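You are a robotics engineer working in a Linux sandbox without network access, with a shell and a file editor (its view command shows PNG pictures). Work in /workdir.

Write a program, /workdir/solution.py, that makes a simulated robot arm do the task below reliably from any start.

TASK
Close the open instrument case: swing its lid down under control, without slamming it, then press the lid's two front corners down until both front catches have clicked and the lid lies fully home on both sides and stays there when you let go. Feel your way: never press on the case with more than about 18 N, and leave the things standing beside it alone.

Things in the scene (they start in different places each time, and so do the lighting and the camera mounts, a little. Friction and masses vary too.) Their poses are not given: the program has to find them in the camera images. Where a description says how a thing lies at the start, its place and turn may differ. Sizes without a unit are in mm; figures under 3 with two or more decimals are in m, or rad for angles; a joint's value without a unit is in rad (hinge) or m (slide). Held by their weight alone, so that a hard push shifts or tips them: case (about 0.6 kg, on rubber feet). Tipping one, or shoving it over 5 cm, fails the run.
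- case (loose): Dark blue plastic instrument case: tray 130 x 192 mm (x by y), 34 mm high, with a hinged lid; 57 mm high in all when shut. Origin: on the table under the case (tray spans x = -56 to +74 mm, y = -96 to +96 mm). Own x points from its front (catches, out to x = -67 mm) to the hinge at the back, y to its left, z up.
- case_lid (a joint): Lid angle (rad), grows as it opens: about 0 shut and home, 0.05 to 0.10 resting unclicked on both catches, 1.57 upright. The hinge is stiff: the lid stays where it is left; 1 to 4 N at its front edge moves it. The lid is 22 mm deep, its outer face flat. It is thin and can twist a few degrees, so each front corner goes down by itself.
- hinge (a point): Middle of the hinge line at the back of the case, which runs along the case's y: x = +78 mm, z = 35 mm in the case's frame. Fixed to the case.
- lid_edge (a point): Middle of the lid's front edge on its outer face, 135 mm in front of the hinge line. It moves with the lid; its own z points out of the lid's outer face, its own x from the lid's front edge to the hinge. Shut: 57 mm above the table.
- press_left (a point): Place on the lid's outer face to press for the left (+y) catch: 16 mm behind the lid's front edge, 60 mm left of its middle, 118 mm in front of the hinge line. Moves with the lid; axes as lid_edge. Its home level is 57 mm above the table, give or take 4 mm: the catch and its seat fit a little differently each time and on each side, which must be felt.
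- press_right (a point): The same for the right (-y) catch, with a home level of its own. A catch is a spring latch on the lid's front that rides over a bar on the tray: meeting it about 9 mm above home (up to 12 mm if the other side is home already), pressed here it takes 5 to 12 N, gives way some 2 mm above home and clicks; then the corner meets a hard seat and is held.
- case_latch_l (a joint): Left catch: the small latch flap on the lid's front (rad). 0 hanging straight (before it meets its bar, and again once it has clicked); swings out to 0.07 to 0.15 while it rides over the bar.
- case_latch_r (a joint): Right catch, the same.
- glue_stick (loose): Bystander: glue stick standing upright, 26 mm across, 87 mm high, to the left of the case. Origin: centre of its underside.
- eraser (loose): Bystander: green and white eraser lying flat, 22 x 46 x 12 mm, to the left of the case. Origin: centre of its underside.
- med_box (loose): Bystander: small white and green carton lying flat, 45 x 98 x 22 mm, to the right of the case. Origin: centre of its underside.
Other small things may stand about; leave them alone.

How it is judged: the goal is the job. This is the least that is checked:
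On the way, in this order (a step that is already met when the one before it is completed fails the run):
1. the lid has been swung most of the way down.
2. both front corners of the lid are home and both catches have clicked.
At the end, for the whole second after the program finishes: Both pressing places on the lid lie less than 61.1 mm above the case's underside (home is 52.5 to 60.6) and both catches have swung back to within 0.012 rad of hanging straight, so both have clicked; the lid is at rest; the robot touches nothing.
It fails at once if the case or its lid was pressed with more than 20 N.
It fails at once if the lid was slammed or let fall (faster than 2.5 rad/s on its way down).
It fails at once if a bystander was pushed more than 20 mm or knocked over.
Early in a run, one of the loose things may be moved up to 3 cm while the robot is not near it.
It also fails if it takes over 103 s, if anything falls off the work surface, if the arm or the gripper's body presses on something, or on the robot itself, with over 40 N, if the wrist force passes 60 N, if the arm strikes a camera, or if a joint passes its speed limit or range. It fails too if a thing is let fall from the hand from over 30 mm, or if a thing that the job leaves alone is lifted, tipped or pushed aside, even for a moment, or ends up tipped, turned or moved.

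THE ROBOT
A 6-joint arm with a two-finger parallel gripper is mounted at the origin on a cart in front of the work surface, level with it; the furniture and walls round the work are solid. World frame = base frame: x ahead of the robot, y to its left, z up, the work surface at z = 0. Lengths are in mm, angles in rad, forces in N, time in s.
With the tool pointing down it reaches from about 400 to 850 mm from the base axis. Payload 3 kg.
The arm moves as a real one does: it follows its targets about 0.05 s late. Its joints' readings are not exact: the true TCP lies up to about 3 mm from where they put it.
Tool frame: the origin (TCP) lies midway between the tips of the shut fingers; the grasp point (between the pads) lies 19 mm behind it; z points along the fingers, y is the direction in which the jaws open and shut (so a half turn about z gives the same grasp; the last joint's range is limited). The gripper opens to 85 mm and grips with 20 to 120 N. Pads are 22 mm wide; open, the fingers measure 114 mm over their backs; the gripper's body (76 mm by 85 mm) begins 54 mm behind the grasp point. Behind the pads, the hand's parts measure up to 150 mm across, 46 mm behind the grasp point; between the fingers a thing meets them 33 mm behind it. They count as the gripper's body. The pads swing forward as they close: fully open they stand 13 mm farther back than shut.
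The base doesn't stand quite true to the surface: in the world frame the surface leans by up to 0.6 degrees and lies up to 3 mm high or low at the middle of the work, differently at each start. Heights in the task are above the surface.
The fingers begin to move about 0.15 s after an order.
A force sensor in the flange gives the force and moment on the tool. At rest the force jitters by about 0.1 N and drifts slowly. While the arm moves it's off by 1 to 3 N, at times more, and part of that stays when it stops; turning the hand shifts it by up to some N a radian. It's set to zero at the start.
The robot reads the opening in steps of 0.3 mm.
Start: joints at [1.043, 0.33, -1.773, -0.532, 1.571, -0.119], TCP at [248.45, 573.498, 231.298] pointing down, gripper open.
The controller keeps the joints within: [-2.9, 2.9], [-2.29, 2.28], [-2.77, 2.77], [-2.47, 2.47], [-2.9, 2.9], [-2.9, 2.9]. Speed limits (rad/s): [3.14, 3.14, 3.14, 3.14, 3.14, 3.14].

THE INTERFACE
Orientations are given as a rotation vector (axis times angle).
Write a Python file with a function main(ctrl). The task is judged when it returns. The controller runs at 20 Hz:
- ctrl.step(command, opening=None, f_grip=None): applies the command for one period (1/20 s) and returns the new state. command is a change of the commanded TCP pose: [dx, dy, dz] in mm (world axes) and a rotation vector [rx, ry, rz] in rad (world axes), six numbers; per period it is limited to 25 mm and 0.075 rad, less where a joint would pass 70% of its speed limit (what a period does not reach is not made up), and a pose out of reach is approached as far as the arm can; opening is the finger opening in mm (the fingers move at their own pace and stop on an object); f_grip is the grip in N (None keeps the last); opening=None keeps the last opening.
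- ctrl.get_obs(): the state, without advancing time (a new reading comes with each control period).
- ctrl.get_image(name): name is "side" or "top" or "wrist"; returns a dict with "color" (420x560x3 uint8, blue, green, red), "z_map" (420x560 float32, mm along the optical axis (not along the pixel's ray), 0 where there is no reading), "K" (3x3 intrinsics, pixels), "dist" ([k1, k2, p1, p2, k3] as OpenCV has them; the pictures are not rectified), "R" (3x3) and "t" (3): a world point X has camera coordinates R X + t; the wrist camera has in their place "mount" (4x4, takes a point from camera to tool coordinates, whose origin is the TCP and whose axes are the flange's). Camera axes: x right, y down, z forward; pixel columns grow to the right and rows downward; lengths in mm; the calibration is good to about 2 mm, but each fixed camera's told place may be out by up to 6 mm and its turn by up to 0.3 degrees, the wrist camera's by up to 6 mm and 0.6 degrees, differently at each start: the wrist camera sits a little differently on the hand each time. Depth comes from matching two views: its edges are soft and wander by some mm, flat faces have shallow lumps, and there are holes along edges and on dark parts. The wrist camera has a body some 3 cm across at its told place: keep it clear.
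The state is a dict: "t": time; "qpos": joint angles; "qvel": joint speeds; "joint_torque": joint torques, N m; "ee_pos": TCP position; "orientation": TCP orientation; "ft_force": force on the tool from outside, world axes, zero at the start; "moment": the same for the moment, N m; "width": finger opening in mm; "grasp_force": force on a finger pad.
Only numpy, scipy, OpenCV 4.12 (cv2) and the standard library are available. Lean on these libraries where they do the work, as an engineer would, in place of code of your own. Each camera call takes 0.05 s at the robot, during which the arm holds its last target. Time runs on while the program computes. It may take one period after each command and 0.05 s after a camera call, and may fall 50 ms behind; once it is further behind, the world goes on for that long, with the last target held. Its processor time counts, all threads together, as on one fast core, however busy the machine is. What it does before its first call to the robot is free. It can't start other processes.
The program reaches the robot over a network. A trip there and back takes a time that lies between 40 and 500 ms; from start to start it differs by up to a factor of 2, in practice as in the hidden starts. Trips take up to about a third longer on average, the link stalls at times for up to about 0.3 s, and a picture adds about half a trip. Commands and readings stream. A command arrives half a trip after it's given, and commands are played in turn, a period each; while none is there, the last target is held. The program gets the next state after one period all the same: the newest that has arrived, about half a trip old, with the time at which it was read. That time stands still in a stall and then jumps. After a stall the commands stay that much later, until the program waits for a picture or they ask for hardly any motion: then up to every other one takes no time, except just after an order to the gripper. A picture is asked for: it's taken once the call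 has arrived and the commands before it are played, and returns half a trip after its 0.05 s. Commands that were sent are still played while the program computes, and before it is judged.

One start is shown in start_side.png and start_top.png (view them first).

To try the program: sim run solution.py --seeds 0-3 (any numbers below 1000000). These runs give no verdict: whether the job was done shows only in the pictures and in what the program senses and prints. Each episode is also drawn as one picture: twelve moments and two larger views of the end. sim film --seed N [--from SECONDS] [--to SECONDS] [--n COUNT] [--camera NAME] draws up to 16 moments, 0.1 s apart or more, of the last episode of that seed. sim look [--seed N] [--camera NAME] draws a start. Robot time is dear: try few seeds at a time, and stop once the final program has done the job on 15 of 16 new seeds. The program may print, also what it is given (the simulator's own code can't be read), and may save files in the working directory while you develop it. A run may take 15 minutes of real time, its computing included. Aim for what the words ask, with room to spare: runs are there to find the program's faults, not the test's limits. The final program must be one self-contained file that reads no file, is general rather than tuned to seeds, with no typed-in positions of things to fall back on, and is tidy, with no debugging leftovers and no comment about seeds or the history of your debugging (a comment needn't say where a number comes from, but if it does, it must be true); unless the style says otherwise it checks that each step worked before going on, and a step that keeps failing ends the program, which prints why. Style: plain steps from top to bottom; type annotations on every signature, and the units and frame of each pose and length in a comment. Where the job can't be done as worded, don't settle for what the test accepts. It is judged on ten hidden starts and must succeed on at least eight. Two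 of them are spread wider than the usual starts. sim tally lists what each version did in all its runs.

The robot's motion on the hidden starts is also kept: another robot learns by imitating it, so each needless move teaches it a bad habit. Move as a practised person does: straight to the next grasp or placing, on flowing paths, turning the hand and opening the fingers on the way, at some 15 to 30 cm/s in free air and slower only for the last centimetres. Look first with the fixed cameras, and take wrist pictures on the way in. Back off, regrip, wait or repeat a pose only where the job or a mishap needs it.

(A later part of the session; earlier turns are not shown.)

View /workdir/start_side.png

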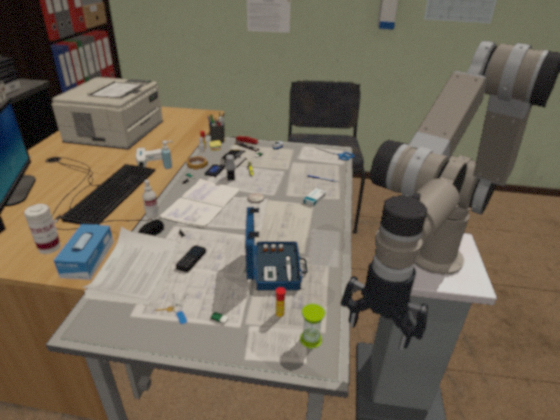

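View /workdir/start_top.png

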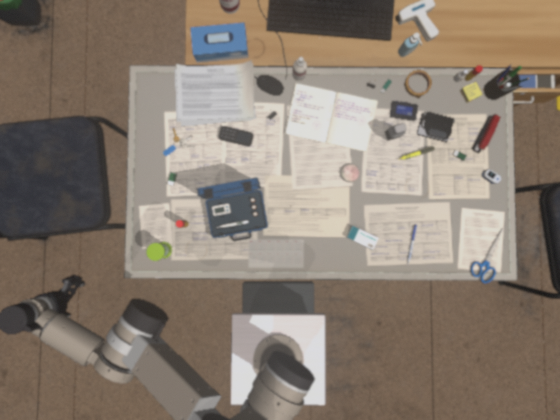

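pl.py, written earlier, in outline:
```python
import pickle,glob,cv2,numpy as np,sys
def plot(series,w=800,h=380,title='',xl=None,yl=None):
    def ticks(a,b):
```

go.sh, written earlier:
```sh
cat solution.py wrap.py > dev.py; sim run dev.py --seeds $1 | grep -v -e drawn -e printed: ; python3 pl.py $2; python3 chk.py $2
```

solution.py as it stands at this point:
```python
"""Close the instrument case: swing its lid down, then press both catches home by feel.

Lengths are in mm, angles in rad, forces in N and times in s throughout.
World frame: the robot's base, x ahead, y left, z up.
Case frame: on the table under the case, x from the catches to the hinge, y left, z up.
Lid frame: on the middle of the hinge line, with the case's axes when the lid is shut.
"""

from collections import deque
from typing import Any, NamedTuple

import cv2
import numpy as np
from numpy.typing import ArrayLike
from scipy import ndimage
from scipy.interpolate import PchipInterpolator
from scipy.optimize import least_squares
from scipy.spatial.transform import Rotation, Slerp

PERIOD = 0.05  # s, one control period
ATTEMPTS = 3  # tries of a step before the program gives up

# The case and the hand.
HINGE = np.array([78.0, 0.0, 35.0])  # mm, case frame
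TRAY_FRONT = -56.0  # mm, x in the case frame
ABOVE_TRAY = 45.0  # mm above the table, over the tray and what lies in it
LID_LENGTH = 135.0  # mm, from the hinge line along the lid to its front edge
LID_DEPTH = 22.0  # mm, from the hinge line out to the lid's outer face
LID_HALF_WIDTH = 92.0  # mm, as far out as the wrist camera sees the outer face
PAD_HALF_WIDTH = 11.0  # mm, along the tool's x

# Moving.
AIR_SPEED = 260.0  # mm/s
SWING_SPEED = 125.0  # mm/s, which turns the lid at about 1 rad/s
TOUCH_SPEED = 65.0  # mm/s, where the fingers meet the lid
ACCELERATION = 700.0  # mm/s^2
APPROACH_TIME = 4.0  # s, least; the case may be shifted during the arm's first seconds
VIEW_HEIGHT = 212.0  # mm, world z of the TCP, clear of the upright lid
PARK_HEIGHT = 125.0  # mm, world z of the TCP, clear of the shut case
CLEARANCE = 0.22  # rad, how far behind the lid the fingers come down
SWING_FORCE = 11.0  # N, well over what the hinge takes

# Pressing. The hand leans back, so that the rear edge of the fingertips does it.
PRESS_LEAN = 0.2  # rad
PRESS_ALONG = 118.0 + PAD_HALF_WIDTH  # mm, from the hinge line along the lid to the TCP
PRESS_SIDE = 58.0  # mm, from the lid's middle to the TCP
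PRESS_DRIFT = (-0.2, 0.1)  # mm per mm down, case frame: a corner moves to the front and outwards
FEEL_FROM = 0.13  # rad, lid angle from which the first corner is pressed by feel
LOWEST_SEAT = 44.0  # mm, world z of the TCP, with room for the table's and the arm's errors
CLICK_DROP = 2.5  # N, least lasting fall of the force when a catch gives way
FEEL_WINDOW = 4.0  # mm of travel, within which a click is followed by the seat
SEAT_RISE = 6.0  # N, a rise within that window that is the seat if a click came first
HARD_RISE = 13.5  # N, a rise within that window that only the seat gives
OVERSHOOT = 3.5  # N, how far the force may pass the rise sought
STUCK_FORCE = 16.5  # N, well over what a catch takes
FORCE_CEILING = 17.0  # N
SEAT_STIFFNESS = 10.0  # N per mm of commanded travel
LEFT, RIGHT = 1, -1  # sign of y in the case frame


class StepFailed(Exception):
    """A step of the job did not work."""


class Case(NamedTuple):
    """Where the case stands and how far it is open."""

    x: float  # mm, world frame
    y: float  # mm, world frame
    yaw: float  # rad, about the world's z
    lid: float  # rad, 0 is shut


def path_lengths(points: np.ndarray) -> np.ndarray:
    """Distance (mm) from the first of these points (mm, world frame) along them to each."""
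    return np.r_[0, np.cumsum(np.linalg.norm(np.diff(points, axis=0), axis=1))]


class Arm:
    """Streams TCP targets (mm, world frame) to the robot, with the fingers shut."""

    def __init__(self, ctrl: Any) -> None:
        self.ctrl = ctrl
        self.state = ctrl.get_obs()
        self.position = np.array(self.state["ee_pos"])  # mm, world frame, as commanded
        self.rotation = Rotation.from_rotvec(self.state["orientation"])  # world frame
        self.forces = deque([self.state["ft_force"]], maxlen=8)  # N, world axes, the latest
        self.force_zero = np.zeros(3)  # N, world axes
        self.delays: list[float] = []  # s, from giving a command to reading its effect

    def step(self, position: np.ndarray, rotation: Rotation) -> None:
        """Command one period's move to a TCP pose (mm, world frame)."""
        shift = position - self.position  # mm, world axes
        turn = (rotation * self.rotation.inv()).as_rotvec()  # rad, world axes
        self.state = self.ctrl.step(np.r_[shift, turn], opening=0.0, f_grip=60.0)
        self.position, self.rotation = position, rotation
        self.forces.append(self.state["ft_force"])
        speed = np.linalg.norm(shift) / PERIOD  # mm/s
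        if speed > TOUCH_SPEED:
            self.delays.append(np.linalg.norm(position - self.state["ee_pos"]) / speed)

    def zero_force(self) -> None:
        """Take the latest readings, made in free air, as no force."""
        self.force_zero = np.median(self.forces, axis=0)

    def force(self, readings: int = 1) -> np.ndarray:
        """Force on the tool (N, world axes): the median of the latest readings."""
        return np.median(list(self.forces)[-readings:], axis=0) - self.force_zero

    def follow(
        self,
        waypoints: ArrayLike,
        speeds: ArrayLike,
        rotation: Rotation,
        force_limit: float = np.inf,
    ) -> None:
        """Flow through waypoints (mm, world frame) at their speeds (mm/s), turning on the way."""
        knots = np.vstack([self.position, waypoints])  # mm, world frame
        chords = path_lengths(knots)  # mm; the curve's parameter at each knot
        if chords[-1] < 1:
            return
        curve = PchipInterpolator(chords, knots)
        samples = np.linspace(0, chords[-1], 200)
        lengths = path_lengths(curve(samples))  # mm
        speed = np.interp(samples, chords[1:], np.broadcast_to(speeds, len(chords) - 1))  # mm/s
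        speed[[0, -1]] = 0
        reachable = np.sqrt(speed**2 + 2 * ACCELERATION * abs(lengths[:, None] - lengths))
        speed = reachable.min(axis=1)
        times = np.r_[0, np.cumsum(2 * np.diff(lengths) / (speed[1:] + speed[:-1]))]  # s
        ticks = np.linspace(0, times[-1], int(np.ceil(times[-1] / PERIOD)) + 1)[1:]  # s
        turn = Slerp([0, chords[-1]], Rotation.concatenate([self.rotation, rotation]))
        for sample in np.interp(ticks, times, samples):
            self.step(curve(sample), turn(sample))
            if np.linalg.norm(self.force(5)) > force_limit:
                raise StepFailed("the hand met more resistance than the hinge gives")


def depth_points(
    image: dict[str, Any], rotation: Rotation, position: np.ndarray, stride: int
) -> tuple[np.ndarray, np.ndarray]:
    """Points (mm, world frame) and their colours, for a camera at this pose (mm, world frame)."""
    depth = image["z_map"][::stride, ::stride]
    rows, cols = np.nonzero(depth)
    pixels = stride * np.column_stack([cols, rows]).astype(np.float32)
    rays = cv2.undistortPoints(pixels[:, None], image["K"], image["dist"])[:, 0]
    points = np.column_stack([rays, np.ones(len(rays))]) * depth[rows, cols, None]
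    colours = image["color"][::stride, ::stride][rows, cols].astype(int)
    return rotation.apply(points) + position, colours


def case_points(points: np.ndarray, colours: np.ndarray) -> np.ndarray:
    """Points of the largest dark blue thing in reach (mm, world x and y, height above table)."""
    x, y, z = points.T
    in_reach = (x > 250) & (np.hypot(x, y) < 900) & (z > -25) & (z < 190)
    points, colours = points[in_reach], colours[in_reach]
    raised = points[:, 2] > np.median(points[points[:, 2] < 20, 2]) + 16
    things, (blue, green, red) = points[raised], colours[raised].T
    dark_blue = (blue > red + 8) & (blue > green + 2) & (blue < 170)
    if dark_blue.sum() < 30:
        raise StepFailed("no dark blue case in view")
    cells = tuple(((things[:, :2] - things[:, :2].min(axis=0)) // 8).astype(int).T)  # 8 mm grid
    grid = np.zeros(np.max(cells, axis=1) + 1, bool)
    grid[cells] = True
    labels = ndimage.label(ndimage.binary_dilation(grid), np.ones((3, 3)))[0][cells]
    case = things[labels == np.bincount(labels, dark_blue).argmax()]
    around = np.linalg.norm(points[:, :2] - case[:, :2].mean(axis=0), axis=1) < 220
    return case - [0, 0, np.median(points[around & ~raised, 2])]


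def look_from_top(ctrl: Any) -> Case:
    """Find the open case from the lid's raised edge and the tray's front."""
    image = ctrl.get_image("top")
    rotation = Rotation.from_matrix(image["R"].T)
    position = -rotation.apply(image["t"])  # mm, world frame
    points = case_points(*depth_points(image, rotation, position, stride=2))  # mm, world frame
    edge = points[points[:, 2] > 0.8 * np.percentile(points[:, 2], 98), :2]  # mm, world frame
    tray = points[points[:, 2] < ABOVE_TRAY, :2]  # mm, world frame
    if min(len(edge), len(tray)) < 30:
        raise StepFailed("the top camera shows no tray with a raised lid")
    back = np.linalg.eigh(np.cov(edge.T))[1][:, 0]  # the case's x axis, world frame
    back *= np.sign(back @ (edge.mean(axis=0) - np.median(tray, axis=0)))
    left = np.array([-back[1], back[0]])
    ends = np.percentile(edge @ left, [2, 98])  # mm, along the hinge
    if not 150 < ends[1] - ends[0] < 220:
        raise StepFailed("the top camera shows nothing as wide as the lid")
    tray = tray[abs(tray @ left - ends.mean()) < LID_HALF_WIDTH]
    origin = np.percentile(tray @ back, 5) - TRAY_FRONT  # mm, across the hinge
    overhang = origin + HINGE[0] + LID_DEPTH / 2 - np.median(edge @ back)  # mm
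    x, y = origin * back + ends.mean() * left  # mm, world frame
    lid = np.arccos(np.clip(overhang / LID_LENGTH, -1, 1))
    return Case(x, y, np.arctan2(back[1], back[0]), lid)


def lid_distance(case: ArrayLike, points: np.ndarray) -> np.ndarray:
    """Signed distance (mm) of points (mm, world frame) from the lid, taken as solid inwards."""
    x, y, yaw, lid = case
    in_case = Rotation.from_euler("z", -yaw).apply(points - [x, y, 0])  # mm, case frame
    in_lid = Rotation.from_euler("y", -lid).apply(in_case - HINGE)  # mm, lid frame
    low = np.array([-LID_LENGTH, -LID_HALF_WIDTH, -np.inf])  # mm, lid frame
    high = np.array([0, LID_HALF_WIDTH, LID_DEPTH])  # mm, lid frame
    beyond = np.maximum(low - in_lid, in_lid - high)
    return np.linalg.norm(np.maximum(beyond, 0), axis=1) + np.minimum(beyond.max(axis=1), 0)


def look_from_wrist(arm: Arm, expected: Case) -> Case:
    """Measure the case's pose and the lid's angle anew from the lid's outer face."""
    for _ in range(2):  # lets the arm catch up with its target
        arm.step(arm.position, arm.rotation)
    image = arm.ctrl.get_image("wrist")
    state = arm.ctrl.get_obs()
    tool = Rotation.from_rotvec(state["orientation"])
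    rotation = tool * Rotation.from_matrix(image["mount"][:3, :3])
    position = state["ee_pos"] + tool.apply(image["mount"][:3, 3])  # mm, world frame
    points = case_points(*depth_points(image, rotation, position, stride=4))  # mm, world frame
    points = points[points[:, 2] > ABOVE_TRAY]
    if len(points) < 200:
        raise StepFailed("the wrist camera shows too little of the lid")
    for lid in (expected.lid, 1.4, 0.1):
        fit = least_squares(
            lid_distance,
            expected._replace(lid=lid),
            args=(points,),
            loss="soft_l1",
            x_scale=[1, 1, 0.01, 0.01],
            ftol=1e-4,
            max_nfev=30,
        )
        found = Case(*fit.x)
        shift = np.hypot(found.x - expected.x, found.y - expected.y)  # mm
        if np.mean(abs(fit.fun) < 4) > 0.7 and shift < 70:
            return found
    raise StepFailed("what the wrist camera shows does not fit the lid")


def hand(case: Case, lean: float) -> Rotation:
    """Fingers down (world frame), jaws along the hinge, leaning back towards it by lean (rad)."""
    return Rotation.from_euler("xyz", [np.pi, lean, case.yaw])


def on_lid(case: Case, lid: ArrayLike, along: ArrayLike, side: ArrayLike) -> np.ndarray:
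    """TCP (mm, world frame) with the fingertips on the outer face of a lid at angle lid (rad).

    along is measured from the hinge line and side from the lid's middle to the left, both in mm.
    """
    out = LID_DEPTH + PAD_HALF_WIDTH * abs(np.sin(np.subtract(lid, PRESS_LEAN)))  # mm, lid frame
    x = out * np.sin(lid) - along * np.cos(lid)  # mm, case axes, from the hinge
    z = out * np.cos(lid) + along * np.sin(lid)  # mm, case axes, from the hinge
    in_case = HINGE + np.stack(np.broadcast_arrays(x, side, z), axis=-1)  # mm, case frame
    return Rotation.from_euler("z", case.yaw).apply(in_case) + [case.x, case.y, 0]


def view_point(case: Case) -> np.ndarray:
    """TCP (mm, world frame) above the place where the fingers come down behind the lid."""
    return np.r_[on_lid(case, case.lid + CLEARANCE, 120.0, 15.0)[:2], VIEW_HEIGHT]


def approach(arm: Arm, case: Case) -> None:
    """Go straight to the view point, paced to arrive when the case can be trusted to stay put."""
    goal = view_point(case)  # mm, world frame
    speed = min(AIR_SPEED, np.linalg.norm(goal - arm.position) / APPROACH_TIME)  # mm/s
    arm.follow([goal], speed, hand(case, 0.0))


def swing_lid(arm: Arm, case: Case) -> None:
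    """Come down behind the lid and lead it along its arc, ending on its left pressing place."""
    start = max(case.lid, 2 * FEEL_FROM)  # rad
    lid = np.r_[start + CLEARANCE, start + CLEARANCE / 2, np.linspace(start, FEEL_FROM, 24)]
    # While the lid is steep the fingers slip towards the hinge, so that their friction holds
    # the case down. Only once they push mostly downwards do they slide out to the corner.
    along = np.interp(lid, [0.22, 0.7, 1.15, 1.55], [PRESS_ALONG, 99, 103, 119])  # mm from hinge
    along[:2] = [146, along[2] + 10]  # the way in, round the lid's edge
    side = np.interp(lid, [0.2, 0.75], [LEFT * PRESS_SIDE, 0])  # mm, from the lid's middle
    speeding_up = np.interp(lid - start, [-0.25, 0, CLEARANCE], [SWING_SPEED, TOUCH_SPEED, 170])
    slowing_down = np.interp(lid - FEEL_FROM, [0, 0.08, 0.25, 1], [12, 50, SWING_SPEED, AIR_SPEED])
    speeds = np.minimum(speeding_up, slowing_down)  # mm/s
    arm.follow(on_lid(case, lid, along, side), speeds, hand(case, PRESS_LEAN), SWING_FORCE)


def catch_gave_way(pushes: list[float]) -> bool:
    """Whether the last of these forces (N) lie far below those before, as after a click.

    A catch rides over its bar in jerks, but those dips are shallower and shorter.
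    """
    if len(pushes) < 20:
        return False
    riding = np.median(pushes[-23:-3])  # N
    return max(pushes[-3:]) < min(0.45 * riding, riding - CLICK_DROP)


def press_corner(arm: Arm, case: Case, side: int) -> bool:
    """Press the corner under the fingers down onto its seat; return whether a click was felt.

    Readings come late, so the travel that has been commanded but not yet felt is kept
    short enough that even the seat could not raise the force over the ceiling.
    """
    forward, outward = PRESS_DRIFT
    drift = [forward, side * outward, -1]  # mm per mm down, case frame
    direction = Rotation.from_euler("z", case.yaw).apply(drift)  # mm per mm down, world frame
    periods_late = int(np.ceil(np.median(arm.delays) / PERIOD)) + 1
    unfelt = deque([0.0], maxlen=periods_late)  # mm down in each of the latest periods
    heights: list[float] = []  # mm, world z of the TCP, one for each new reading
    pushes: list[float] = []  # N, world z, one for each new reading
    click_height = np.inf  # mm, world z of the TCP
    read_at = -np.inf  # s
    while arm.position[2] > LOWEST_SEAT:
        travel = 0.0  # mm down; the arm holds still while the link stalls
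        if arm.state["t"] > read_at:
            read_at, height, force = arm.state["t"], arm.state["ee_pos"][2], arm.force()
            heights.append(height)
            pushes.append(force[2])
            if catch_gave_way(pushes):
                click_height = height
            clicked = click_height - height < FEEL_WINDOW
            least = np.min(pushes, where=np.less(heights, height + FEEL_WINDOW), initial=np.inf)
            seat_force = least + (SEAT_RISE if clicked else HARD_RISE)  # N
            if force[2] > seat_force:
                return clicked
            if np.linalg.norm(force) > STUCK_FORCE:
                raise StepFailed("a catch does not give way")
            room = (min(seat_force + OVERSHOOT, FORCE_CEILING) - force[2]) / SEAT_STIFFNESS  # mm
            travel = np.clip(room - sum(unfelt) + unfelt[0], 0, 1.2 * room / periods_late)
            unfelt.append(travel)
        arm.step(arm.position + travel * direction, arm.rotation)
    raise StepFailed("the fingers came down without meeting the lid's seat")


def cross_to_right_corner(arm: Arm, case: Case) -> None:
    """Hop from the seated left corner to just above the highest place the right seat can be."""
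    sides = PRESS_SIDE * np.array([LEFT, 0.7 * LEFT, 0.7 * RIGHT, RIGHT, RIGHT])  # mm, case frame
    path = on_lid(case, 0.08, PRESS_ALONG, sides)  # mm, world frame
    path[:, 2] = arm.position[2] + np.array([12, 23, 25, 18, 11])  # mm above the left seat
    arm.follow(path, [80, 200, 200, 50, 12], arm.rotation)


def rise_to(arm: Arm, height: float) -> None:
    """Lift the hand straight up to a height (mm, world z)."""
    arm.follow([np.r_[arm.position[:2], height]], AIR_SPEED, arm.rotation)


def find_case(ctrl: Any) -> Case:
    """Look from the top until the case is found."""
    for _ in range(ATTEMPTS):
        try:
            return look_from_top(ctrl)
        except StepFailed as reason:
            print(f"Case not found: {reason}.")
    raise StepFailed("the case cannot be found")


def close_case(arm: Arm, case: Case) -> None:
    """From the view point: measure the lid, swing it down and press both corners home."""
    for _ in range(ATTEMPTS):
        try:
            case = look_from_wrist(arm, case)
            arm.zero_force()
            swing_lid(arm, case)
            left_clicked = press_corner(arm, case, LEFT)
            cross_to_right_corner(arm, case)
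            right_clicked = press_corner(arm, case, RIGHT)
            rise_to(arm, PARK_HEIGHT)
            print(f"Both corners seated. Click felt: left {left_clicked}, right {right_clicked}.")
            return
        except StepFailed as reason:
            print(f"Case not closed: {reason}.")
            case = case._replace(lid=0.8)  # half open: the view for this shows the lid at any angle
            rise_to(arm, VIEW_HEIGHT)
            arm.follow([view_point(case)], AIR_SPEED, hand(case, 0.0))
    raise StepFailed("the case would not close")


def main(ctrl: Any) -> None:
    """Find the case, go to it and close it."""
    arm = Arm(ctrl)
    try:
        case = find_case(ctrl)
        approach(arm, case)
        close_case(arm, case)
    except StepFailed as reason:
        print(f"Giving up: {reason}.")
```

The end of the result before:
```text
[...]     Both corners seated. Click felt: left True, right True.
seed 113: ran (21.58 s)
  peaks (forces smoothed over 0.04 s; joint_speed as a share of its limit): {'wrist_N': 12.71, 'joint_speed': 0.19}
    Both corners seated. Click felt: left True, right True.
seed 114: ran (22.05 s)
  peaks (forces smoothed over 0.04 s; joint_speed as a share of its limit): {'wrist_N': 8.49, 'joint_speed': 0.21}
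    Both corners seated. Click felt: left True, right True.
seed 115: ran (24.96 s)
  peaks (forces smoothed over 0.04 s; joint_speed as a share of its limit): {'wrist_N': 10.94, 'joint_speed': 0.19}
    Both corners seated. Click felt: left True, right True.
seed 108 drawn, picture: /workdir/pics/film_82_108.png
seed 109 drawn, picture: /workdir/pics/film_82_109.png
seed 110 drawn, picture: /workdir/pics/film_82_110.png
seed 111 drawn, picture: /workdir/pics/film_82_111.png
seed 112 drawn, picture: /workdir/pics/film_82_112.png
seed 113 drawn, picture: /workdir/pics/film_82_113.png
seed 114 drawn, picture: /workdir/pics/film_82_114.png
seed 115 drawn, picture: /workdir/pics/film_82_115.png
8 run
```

```bash
cd /workdir; cat > t8.py <<'E'
import solution,time
from solution import *
from pl import *
from types import SimpleNamespace as N
ls=solution.least_squares;R=[]
def spy(*a,**k):
    r=ls(*a,**k);R.append((r,k['args'][0]));return r
solution.least_squares=spy
def wrist(L,c): return look_from_wrist(N(step=lambda *a:0,position=0,rotation=0,ctrl=N(get_image=lambda n:L['imgs'][1][1],get_obs=lambda:L['imgs'][1][2])),c)
if __name__=='__main__':
  L=load(sorted(glob.glob('data/r_*'))[-2])
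  for k in range(3):
    t=time.process_time();c=look_from_top(N(get_image=lambda n:L['imgs'][0][1]));time.sleep(.5);t1=time.process_time();w=wrist(L,c);time.sleep(.5);print('cpu',t1-t,time.process_time()-t1)
  I=np.zeros((500,1500,3),np.uint8)
  for j,(r,P) in enumerate(R[:3]):
    print(np.round(r.x,2),r.cost);c=r.x
    p=Rotation.from_euler('z',-c[2]).apply(P-[c[0],c[1],0])
    for q in p: cv2.circle(I,(int(500*j+150+2*q[0]),int(450-2*q[2])),1,(0,255,0))
    B=np.array([[-135,0,0],[-135,0,22],[0,0,22],[0,0,0]])@Rotation.from_euler('y',c[3]).as_matrix().T+HINGE
    cv2.polylines(I,[np.c_[500*j+150+2*B[:,0],450-2*B[:,2]].astype(np.int32)],True,(255,255,255))
  cv2.imwrite('pics/f.png',np.vstack([I,np.pad(L['imgs'][1][1]['color'],((0,0),(0,940),(0,0)))]))
E
python3 t8.py
```

View /workdir/pics/f.png

```text
cpu 0.03573414500000016 0.06714828499999981
cpu 0.01882884000000007 0.045162560000000074
cpu 0.031974155000000115 0.07599510499999984
[ 5.7221e+02 -2.0127e+02 -3.0000e-02  3.0700e+00] 6402.685967609452
[ 5.7222e+02 -2.0135e+02 -3.0000e-02  3.0700e+00] 6402.658461976624
[ 5.4551e+02 -2.0114e+02 -3.0000e-02  1.5800e+00] 1798.8381731845009
```

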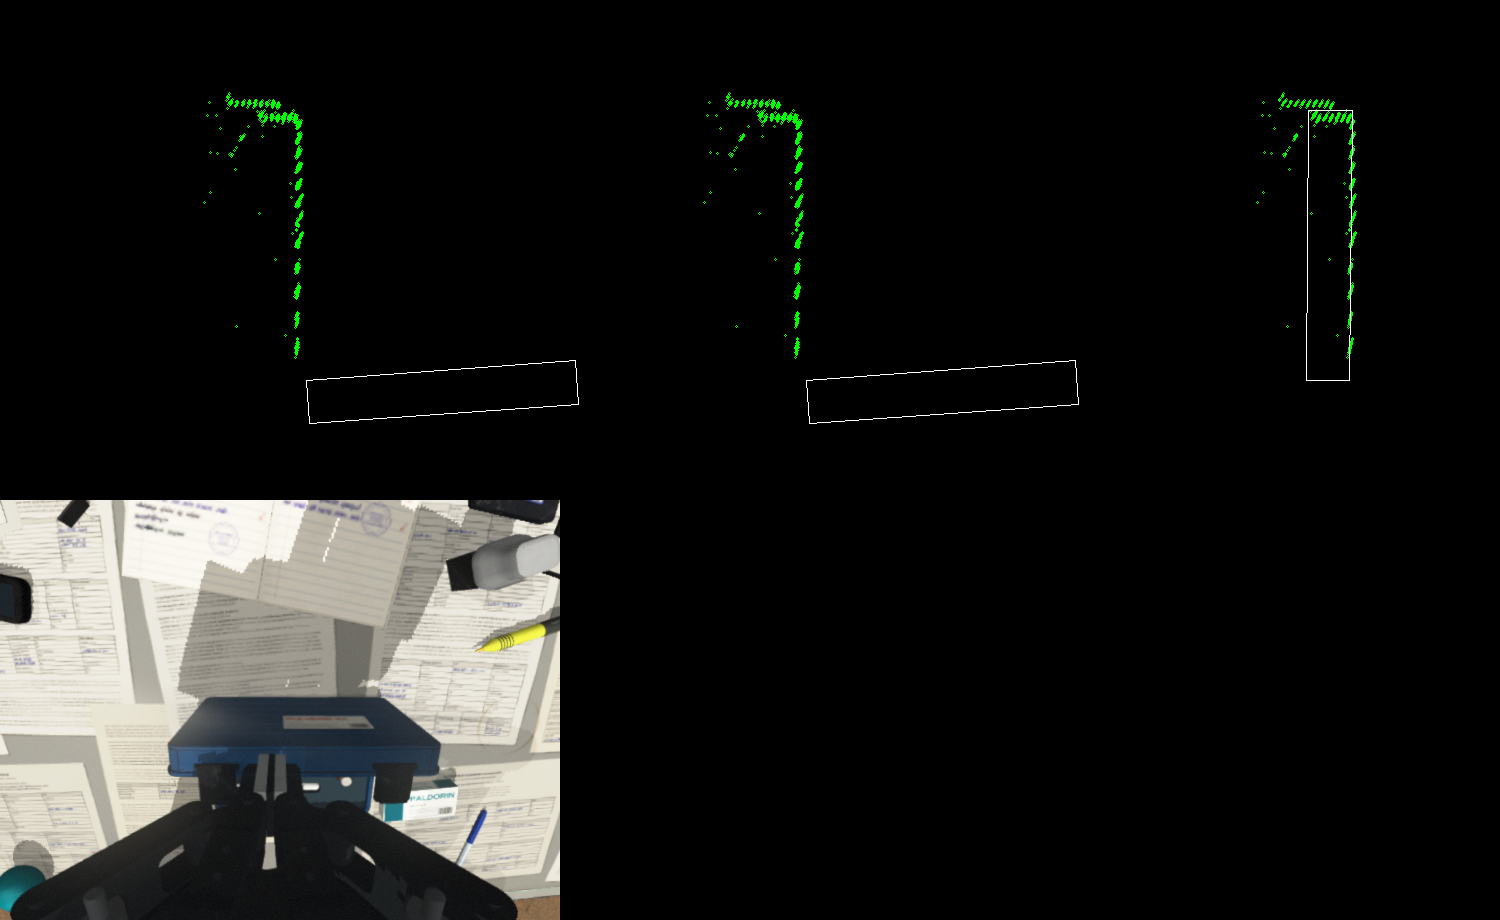

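```bash
cd /workdir; cp solution.py v_prev.py; python3 - <<'E'
s=open('solution.py').read()
a=s.index("    for lid in (expected.lid, 1.4, 0.1):"); b=s.index('    raise StepFailed("what the wrist')
s=s[:a]+'''    place = np.array(expected[:3])  # mm, mm, rad, world frame
    leeway = np.array([70, 70, 0.4])  # mm, mm, rad
    for lid in (expected.lid, 1.4, 0.1):
        fit = least_squares(
            lid_distance,
            np.r_[place, np.clip(lid, *LID_RANGE)],
            args=(points,),
            bounds=(np.r_[place - leeway, LID_RANGE[0]], np.r_[place + leeway, LID_RANGE[1]]),
            loss="soft_l1",
            x_scale=[1, 1, 0.01, 0.01],
            ftol=1e-4,
            max_nfev=40,
        )
        if np.mean(abs(fit.fun) < 6) > 0.8:
            return Case(*fit.x)
'''+s[b:]
s=s.replace("PAD_HALF_WIDTH = 11.0","LID_RANGE = (-0.1, 2.1)  # rad, the lid angles that a fit may give\nPAD_HALF_WIDTH = 11.0")
open('solution.py','w').write(s)
E
cat > t9.py <<'E'
from t8 import *
import v_prev
rng=np.random.default_rng(0);n=0;worst=np.zeros(4);multi=0;inl=[];old=np.zeros(4)
for f in sorted(glob.glob('data/r_*')):
    L=load(f);c=look_from_top(N(get_image=lambda n:L['imgs'][0][1]))
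    for k,I in enumerate([I for I in L['imgs'][:-1] if I[0]=='wrist']):
        M={'imgs':[0,I]};e=c if k==0 else c._replace(lid=.8)
        ref=np.array(wrist(M,e));inl.append(np.mean(abs(R[-1][0].fun)<6))
        if k: print('retry view',ref.round(2),inl[-1].round(2));continue
        old=np.maximum(old,abs(ref-v_prev.look_from_wrist(N(step=lambda *a:0,position=0,rotation=0,ctrl=N(get_image=lambda n:I[1],get_obs=lambda:I[2])),c)))
        for j in range(25):
            R.clear();w=wrist(M,Case(*(ref+rng.uniform(-1,1,4)*[42,42,.15,.2])));n+=1;multi+=len(R)>1;worst=np.maximum(worst,abs(w-ref))
print(n,'multi',multi,'worst',worst.round(3),'min inliers',np.sort(inl)[:4],'vs previous',old.round(3))
E
OMP_NUM_THREADS=1 python3 t9.py
```

```text
retry view [ 5.9466e+02  3.2420e+01 -2.5000e-01  8.0000e-01] 0.99
retry view [ 5.9186e+02  2.7980e+01 -1.6000e-01  4.0000e-02] 0.98
retry view [ 4.5216e+02 -1.0362e+02  4.0000e-02  8.0000e-01] 0.99
retry view [ 4.4891e+02 -1.1283e+02  1.2000e-01  3.0000e-02] 0.99
Traceback (most recent call last):
  File "/workdir/t9.py", line 12, in <module>
    R.clear();w=wrist(M,Case(*(ref+rng.uniform(-1,1,4)*[42,42,.15,.2])));n+=1;multi+=len(R)>1;worst=np.maximum(worst,abs(w-ref))
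                ~~~~~^^^^^^^^^^^^^^^^^^^^^^^^^^^^^^^^^^^^^^^^^^^^^^^^^^^
  File "/workdir/t8.py", line 9, in wrist
    def wrist(L,c): return look_from_wrist(N(step=lambda *a:0,position=0,rotation=0,ctrl=N(get_image=lambda n:L['imgs'][1][1],get_obs=lambda:L['imgs'][1][2])),c)
                           ~~~~~~~~~~~~~~~^^^^^^^^^^^^^^^^^^^^^^^^^^^^^^^^^^^^^^^^^^^^^^^^^^^^^^^^^^^^^^^^^^^^^^^^^^^^^^^^^^^^^^^^^^^^^^^^^^^^^^^^^^^^^^^^^^^^^^^
  File "/workdir/solution.py", line 234, in look_from_wrist
    raise StepFailed("what the wrist camera shows does not fit the lid")
solution.StepFailed: what the wrist camera shows does not fit the lid
```

```bash
cd /workdir; python3 - <<'E'
s=open('t9.py').read()
s=s.replace("            R.clear();w=wrist(M,Case(*(ref+rng.uniform(-1,1,4)*[42,42,.15,.2])));n+=1;","""            R.clear();d=rng.uniform(-1,1,4)*[42,42,.15,.2]
            try: w=wrist(M,Case(*(ref+d)))
            except StepFailed: print('FAIL',f[-10:],ref.round(2).tolist(),d.round(2),[(r.x-ref).round(2).tolist()+[r.nfev] for r,_ in R]);continue
            n+=1;""")
open('t9.py','w').write(s)
E
OMP_NUM_THREADS=1 python3 t9.py
```

```text
retry view [ 5.9466e+02  3.2420e+01 -2.5000e-01  8.0000e-01] 0.99
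retry view [ 5.9186e+02  2.7980e+01 -1.6000e-01  4.0000e-02] 0.98
retry view [ 4.5216e+02 -1.0362e+02  4.0000e-02  8.0000e-01] 0.99
retry view [ 4.4891e+02 -1.1283e+02  1.2000e-01  3.0000e-02] 0.99
FAIL 757.94.pkl [563.87, -100.99, 0.21, 1.53] [-1.088e+01 -3.150e+01  1.000e-02 -1.200e-01] [[59.12, 38.36, -0.05, 0.57, 6], [59.12, 38.4, -0.05, 0.57, 5], [59.12, 38.48, -0.05, 0.57, 7]]
FAIL 757.94.pkl [563.87, -100.99, 0.21, 1.53] [-3.583e+01 -1.353e+01 -2.000e-02 -1.000e-02] [[34.17, 27.62, 0.38, 0.57, 7], [34.17, 27.42, 0.38, 0.57, 7], [34.17, 27.63, 0.38, 0.57, 6]]
748 multi 15 worst [0.057 0.227 0.    0.   ] min inliers [0.90432612 0.91736227 0.97000937 0.97249509] vs previous [0.053 0.218 0.    0.   ]
```

```bash
cd /workdir; python3 - <<'E'
s=open('solution.py').read()
a=s.index("    place = np.array(expected[:3])"); b=s.index('    raise StepFailed("what the wrist')
s=s[:a]+'''    for lid in (expected.lid, 1.4, 0.1):
        guess = expected._replace(lid=lid)
        fit = least_squares(
            lid_distance,
            np.zeros(4),
            args=(guess, points),
            bounds=(-FIT_LEEWAY, FIT_LEEWAY),
            loss="soft_l1",
            x_scale=[5, 5, 0.05, 0.05],
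            ftol=1e-4,
            max_nfev=40,
        )
        if np.mean(abs(fit.fun) < 6) > 0.8:
            return Case(*(guess + fit.x))
'''+s[b:]
s=s.replace("LID_RANGE = (-0.1, 2.1)  # rad, the lid angles that a fit may give\n","")
s=s.replace("along the tool's x\n","along the tool's x\nFIT_LEEWAY = np.array([70, 70, 0.4, 0.5])  # mm, mm, rad, rad: how far a look may correct a Case\n")
s=s.replace('''def lid_distance(case: ArrayLike, points: np.ndarray) -> np.ndarray:
    """Signed distance (mm) of points (mm, world frame) from the lid, taken as solid inwards."""
    x, y, yaw, lid = case
''','''def lid_distance(correction: np.ndarray, guess: Case, points: np.ndarray) -> np.ndarray:
    """Signed distance (mm) of points (mm, world frame) from the lid, taken as solid inwards."""
    x, y, yaw, lid = guess + correction  # mm, mm, rad, rad, as in Case
''')
open('solution.py','w').write(s)
E
sed -i 's/k\[.args.\]\[0\]/k["args"][-1]/' t8.py; sed -i 's/multi+=len(R)>1;/multi+=len(R)>1;mx=max(globals().get("mx",0),R[0][0].nfev);/; $s/old.round(3))/old.round(3),"max nfev",mx)/' t9.py; OMP_NUM_THREADS=1 python3 t9.py; awk 'length>100{print FILENAME": "FNR}' solution.py
```

```text
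retry view [ 5.9466e+02  3.2420e+01 -2.5000e-01  8.0000e-01] 0.99
retry view [ 5.918e+02  2.809e+01 -1.700e-01  4.000e-02] 0.98
retry view [ 4.5217e+02 -1.0369e+02  4.0000e-02  8.0000e-01] 0.99
retry view [ 4.4890e+02 -1.1283e+02  1.2000e-01  3.0000e-02] 0.99
750 multi 0 worst [0.079 0.311 0.    0.   ] min inliers [0.90432612 0.91736227 0.97000937 0.97229014] vs previous [0.012 0.058 0.    0.   ] max nfev 17
```

```bash
cd /workdir; python3 -m py_compile solution.py && grep -n "FIT_LEEWAY\|LID_RANGE" solution.py; md5sum solution.py; sh go.sh 200-207 8
```

View /workdir/pics/w.png

```text
31:FIT_LEEWAY = np.array([70, 70, 0.4, 0.5])  # mm, mm, rad, rad: how far a look may correct a Case
225:            bounds=(-FIT_LEEWAY, FIT_LEEWAY),
1023f782fd24bbef982a77bb0b22dcc2  solution.py
seed 200: ran (24.47 s, 0.25 s of it while the program computed)
  peaks (forces smoothed over 0.04 s; joint_speed as a share of its limit): {'wrist_N': 10.85, 'joint_speed': 0.2}
    Both corners seated. Click felt: left True, right True.
    data/r_1799225937.82.pkl
seed 201: ran (28.4 s, 0.2 s of it while the program computed)
  peaks (forces smoothed over 0.04 s; joint_speed as a share of its limit): {'wrist_N': 8.98, 'joint_speed': 0.3}
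    Both corners seated. Click felt: left True, right True.
    data/r_1799225944.19.pkl
seed 202: ran (25.42 s, 0.12 s of it while the program computed)
  peaks (forces smoothed over 0.04 s; joint_speed as a share of its limit): {'wrist_N': 9.91, 'joint_speed': 0.27}
    Both corners seated. Click felt: left True, right True.
    data/r_1799225939.44.pkl
seed 203: ran (22.99 s, 0.14 s of it while the program computed)
  peaks (forces smoothed over 0.04 s; joint_speed as a share of its limit): {'wrist_N': 9.78, 'joint_speed': 0.2}
    Both corners seated. Click felt: left True, right True.
    data/r_1799225939.41.pkl
seed 204: ran (25.31 s, 0.07 s of it while the program computed)
  peaks (forces smoothed over 0.04 s; joint_speed as a share of its limit): {'wrist_N': 8.28, 'joint_speed': 0.22}
    Both corners seated. Click felt: left True, right True.
    data/r_1799225981.85.pkl
seed 205: ran (30.62 s)
  peaks (forces smoothed over 0.04 s; joint_speed as a share of its limit): {'wrist_N': 10.16, 'joint_speed': 0.24}
    Both corners seated. Click felt: left True, right True.
    data/r_1799225990.09.pkl
seed 206: ran (24.16 s, 0.05 s of it while the program computed)
  peaks (forces smoothed over 0.04 s; joint_speed as a share of its limit): {'wrist_N': 9.28, 'joint_speed': 0.27}
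    Both corners seated. Click felt: left True, right True.
    data/r_1799225987.89.pkl
seed 207: ran (26.6 s, 0.05 s of it while the program computed)
  peaks (forces smoothed over 0.04 s; joint_speed as a share of its limit): {'wrist_N': 10.36, 'joint_speed': 0.26}
    Both corners seated. Click felt: left True, right True.
    data/r_1799225995.51.pkl
8 run
937.82.pkl front,back,sides [ -2.7 125.5 -33.6 154.2] front L,R [57.9 52.5] back L,R [58.  52.7]
939.41.pkl front,back,sides [ -3.9 124.7 -35.4 153.4] front L,R [57.1 53.6] back L,R [57.4 53.7]
939.44.pkl front,back,sides [ -3.2 125.7 -34.2 154.7] front L,R [58.1 53.9] back L,R [57.8 53.5]
944.19.pkl front,back,sides [ -3.3 125.6 -35.4 152.6] front L,R [57.5 52.1] back L,R [58.  52.5]
981.85.pkl front,back,sides [ -4.3 125.5 -34.1 153.6] front L,R [57.1 52.7] back L,R [57.5 52.9]
987.89.pkl front,back,sides [ -3.  124.8 -33.2 154.4] front L,R [58.1 52.4] back L,R [58.2 52.4]
990.09.pkl front,back,sides [ -3.1 126.3 -35.6 152.4] front L,R [57.5 53.1] back L,R [57.6 53.2]
995.51.pkl front,back,sides [ -3.8 125.9 -36.3 151.7] front L,R [58.5 51.6] back L,R [58.8 51.8]
```

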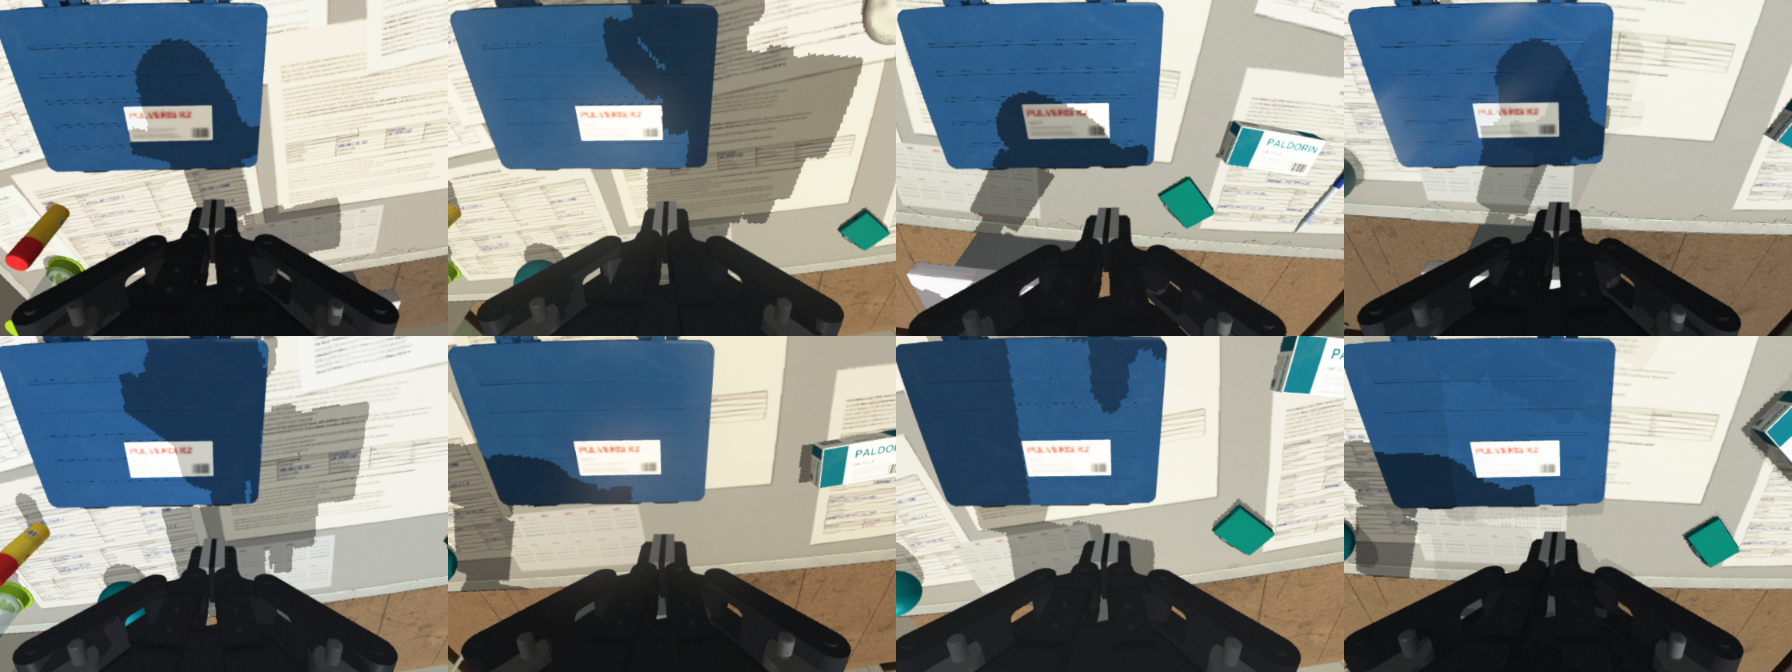

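```bash
cd /workdir; sim run solution.py --seeds 208-215 | grep -v -e printed: -e drawn; python3 - <<'E'
import cv2,glob,numpy as np,re
fs=sorted((f for f in glob.glob('pics/film_*_2*.png') if 208<=int(f.split('_')[-1][:-4])<=215),key=lambda f:f[-7:])
ims=[cv2.resize(cv2.imread(f)[675:],None,fx=.75,fy=.75) for f in fs]
cv2.imwrite('pics/ends.png',np.vstack([np.hstack(ims[i:i+2]) for i in range(0,8,2)]))
E
md5sum solution.py; sim tally | tail -30
```

View /workdir/pics/ends.png

```text
seed 208: ran (25.0 s, 0.53 s of it while the program computed)
  peaks (forces smoothed over 0.04 s; joint_speed as a share of its limit): {'wrist_N': 10.24, 'joint_speed': 0.21}
    Both corners seated. Click felt: left True, right True.
seed 209: ran (28.5 s, 0.36 s of it while the program computed)
  peaks (forces smoothed over 0.04 s; joint_speed as a share of its limit): {'wrist_N': 9.56, 'joint_speed': 0.41}
    Both corners seated. Click felt: left True, right True.
seed 210: ran (26.77 s)
  peaks (forces smoothed over 0.04 s; joint_speed as a share of its limit): {'wrist_N': 8.46, 'joint_speed': 0.33}
    Both corners seated. Click felt: left True, right True.
seed 211: ran (30.88 s, 0.55 s of it while the program computed)
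  peaks (forces smoothed over 0.04 s; joint_speed as a share of its limit): {'wrist_N': 11.62, 'joint_speed': 0.24}
    Both corners seated. Click felt: left True, right True.
seed 212: ran (21.33 s)
  peaks (forces smoothed over 0.04 s; joint_speed as a share of its limit): {'wrist_N': 10.25, 'joint_speed': 0.23}
    Both corners seated. Click felt: left True, right True.
seed 213: ran (24.2 s)
  peaks (forces smoothed over 0.04 s; joint_speed as a share of its limit): {'wrist_N': 10.46, 'joint_speed': 0.19}
    Both corners seated. Click felt: left True, right True.
seed 214: ran (21.13 s, 0.12 s of it while the program computed)
  peaks (forces smoothed over 0.04 s; joint_speed as a share of its limit): {'wrist_N': 9.6, 'joint_speed': 0.23}
    Both corners seated. Click felt: left True, right True.
seed 215: ran (24.17 s, 0.44 s of it while the program computed)
  peaks (forces smoothed over 0.04 s; joint_speed as a share of its limit): {'wrist_N': 11.01, 'joint_speed': 0.19}
    Both corners seated. Click felt: left True, right True.
8 run
1023f782fd24bbef982a77bb0b22dcc2  solution.py
versions 1-5: 31 runs
version 6, watch.py: 2 runs, on seeds 0-1; peak wrist force 4 N, highest fall 0 mm, largest shift of a thing to be left alone 0 mm
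version 7, watch.py: 10 runs, on seeds 2-11; peak wrist force 3 N, highest fall 0 mm, largest shift of a thing to be left alone 0 mm
version 8, watch.py: 3 runs, on seeds 5,9,11; peak wrist force 2 N, highest fall 0 mm, largest shift of a thing to be left alone 0 mm
version 9, dev.py: 5 runs, on seeds 0-4; peak wrist force 20 N, highest fall 0 mm, largest shift of a thing to be left alone 0 mm
version 10, dev.py: 5 runs, on seeds 4-8; peak wrist force 18 N, highest fall 0 mm, largest shift of a thing to be left alone 0 mm
version 11, dev.py: 5 runs, on seeds 7-11; peak wrist force 12 N, highest fall 0 mm, largest shift of a thing to be left alone 0 mm
version 12, dev.py: 3 runs, on seeds 6,8-9; peak wrist force 12 N, highest fall 0 mm, largest shift of a thing to be left alone 0 mm
version 13, dev2.py: 2 runs, on seeds 2-3; peak wrist force 16 N, highest fall 0 mm, largest shift of a thing to be left alone 0 mm
version 14, dev.py: 8 runs, on seeds 100-107; peak wrist force 12 N, highest fall 0 mm, largest shift of a thing to be left alone 0 mm
version 15, solution.py: 8 runs, on seeds 108-115; peak wrist force 13 N, highest fall 0 mm, largest shift of a thing to be left alone 0 mm
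version 16, dev.py: 8 runs, on seeds 200-207; peak wrist force 11 N, highest fall 0 mm, largest shift of a thing to be left alone 0 mm
version 17, solution.py as it stands: 8 runs, on seeds 208-215; peak wrist force 12 N, highest fall 0 mm, largest shift of a thing to be left alone 0 mm
```

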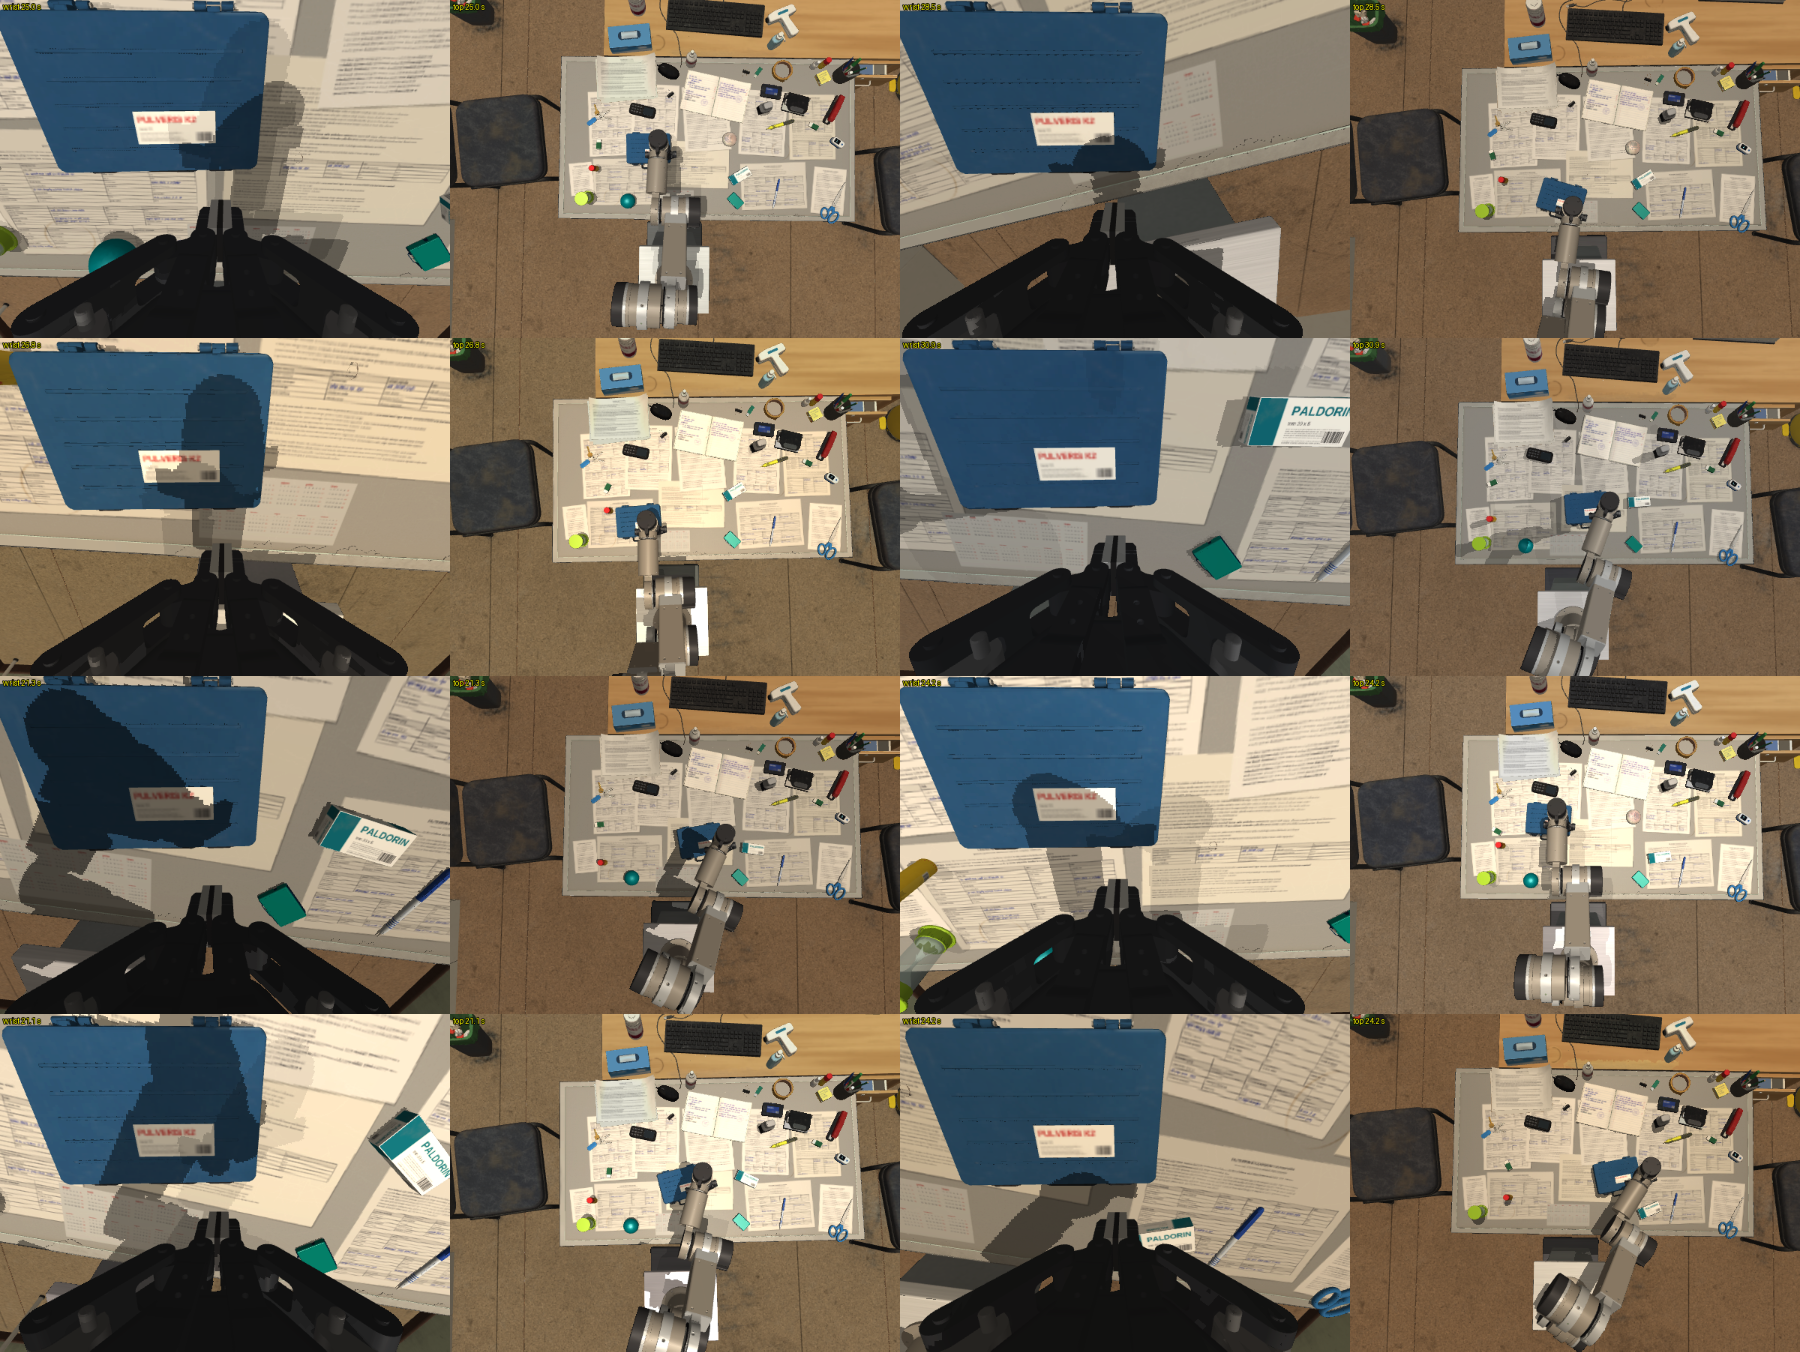

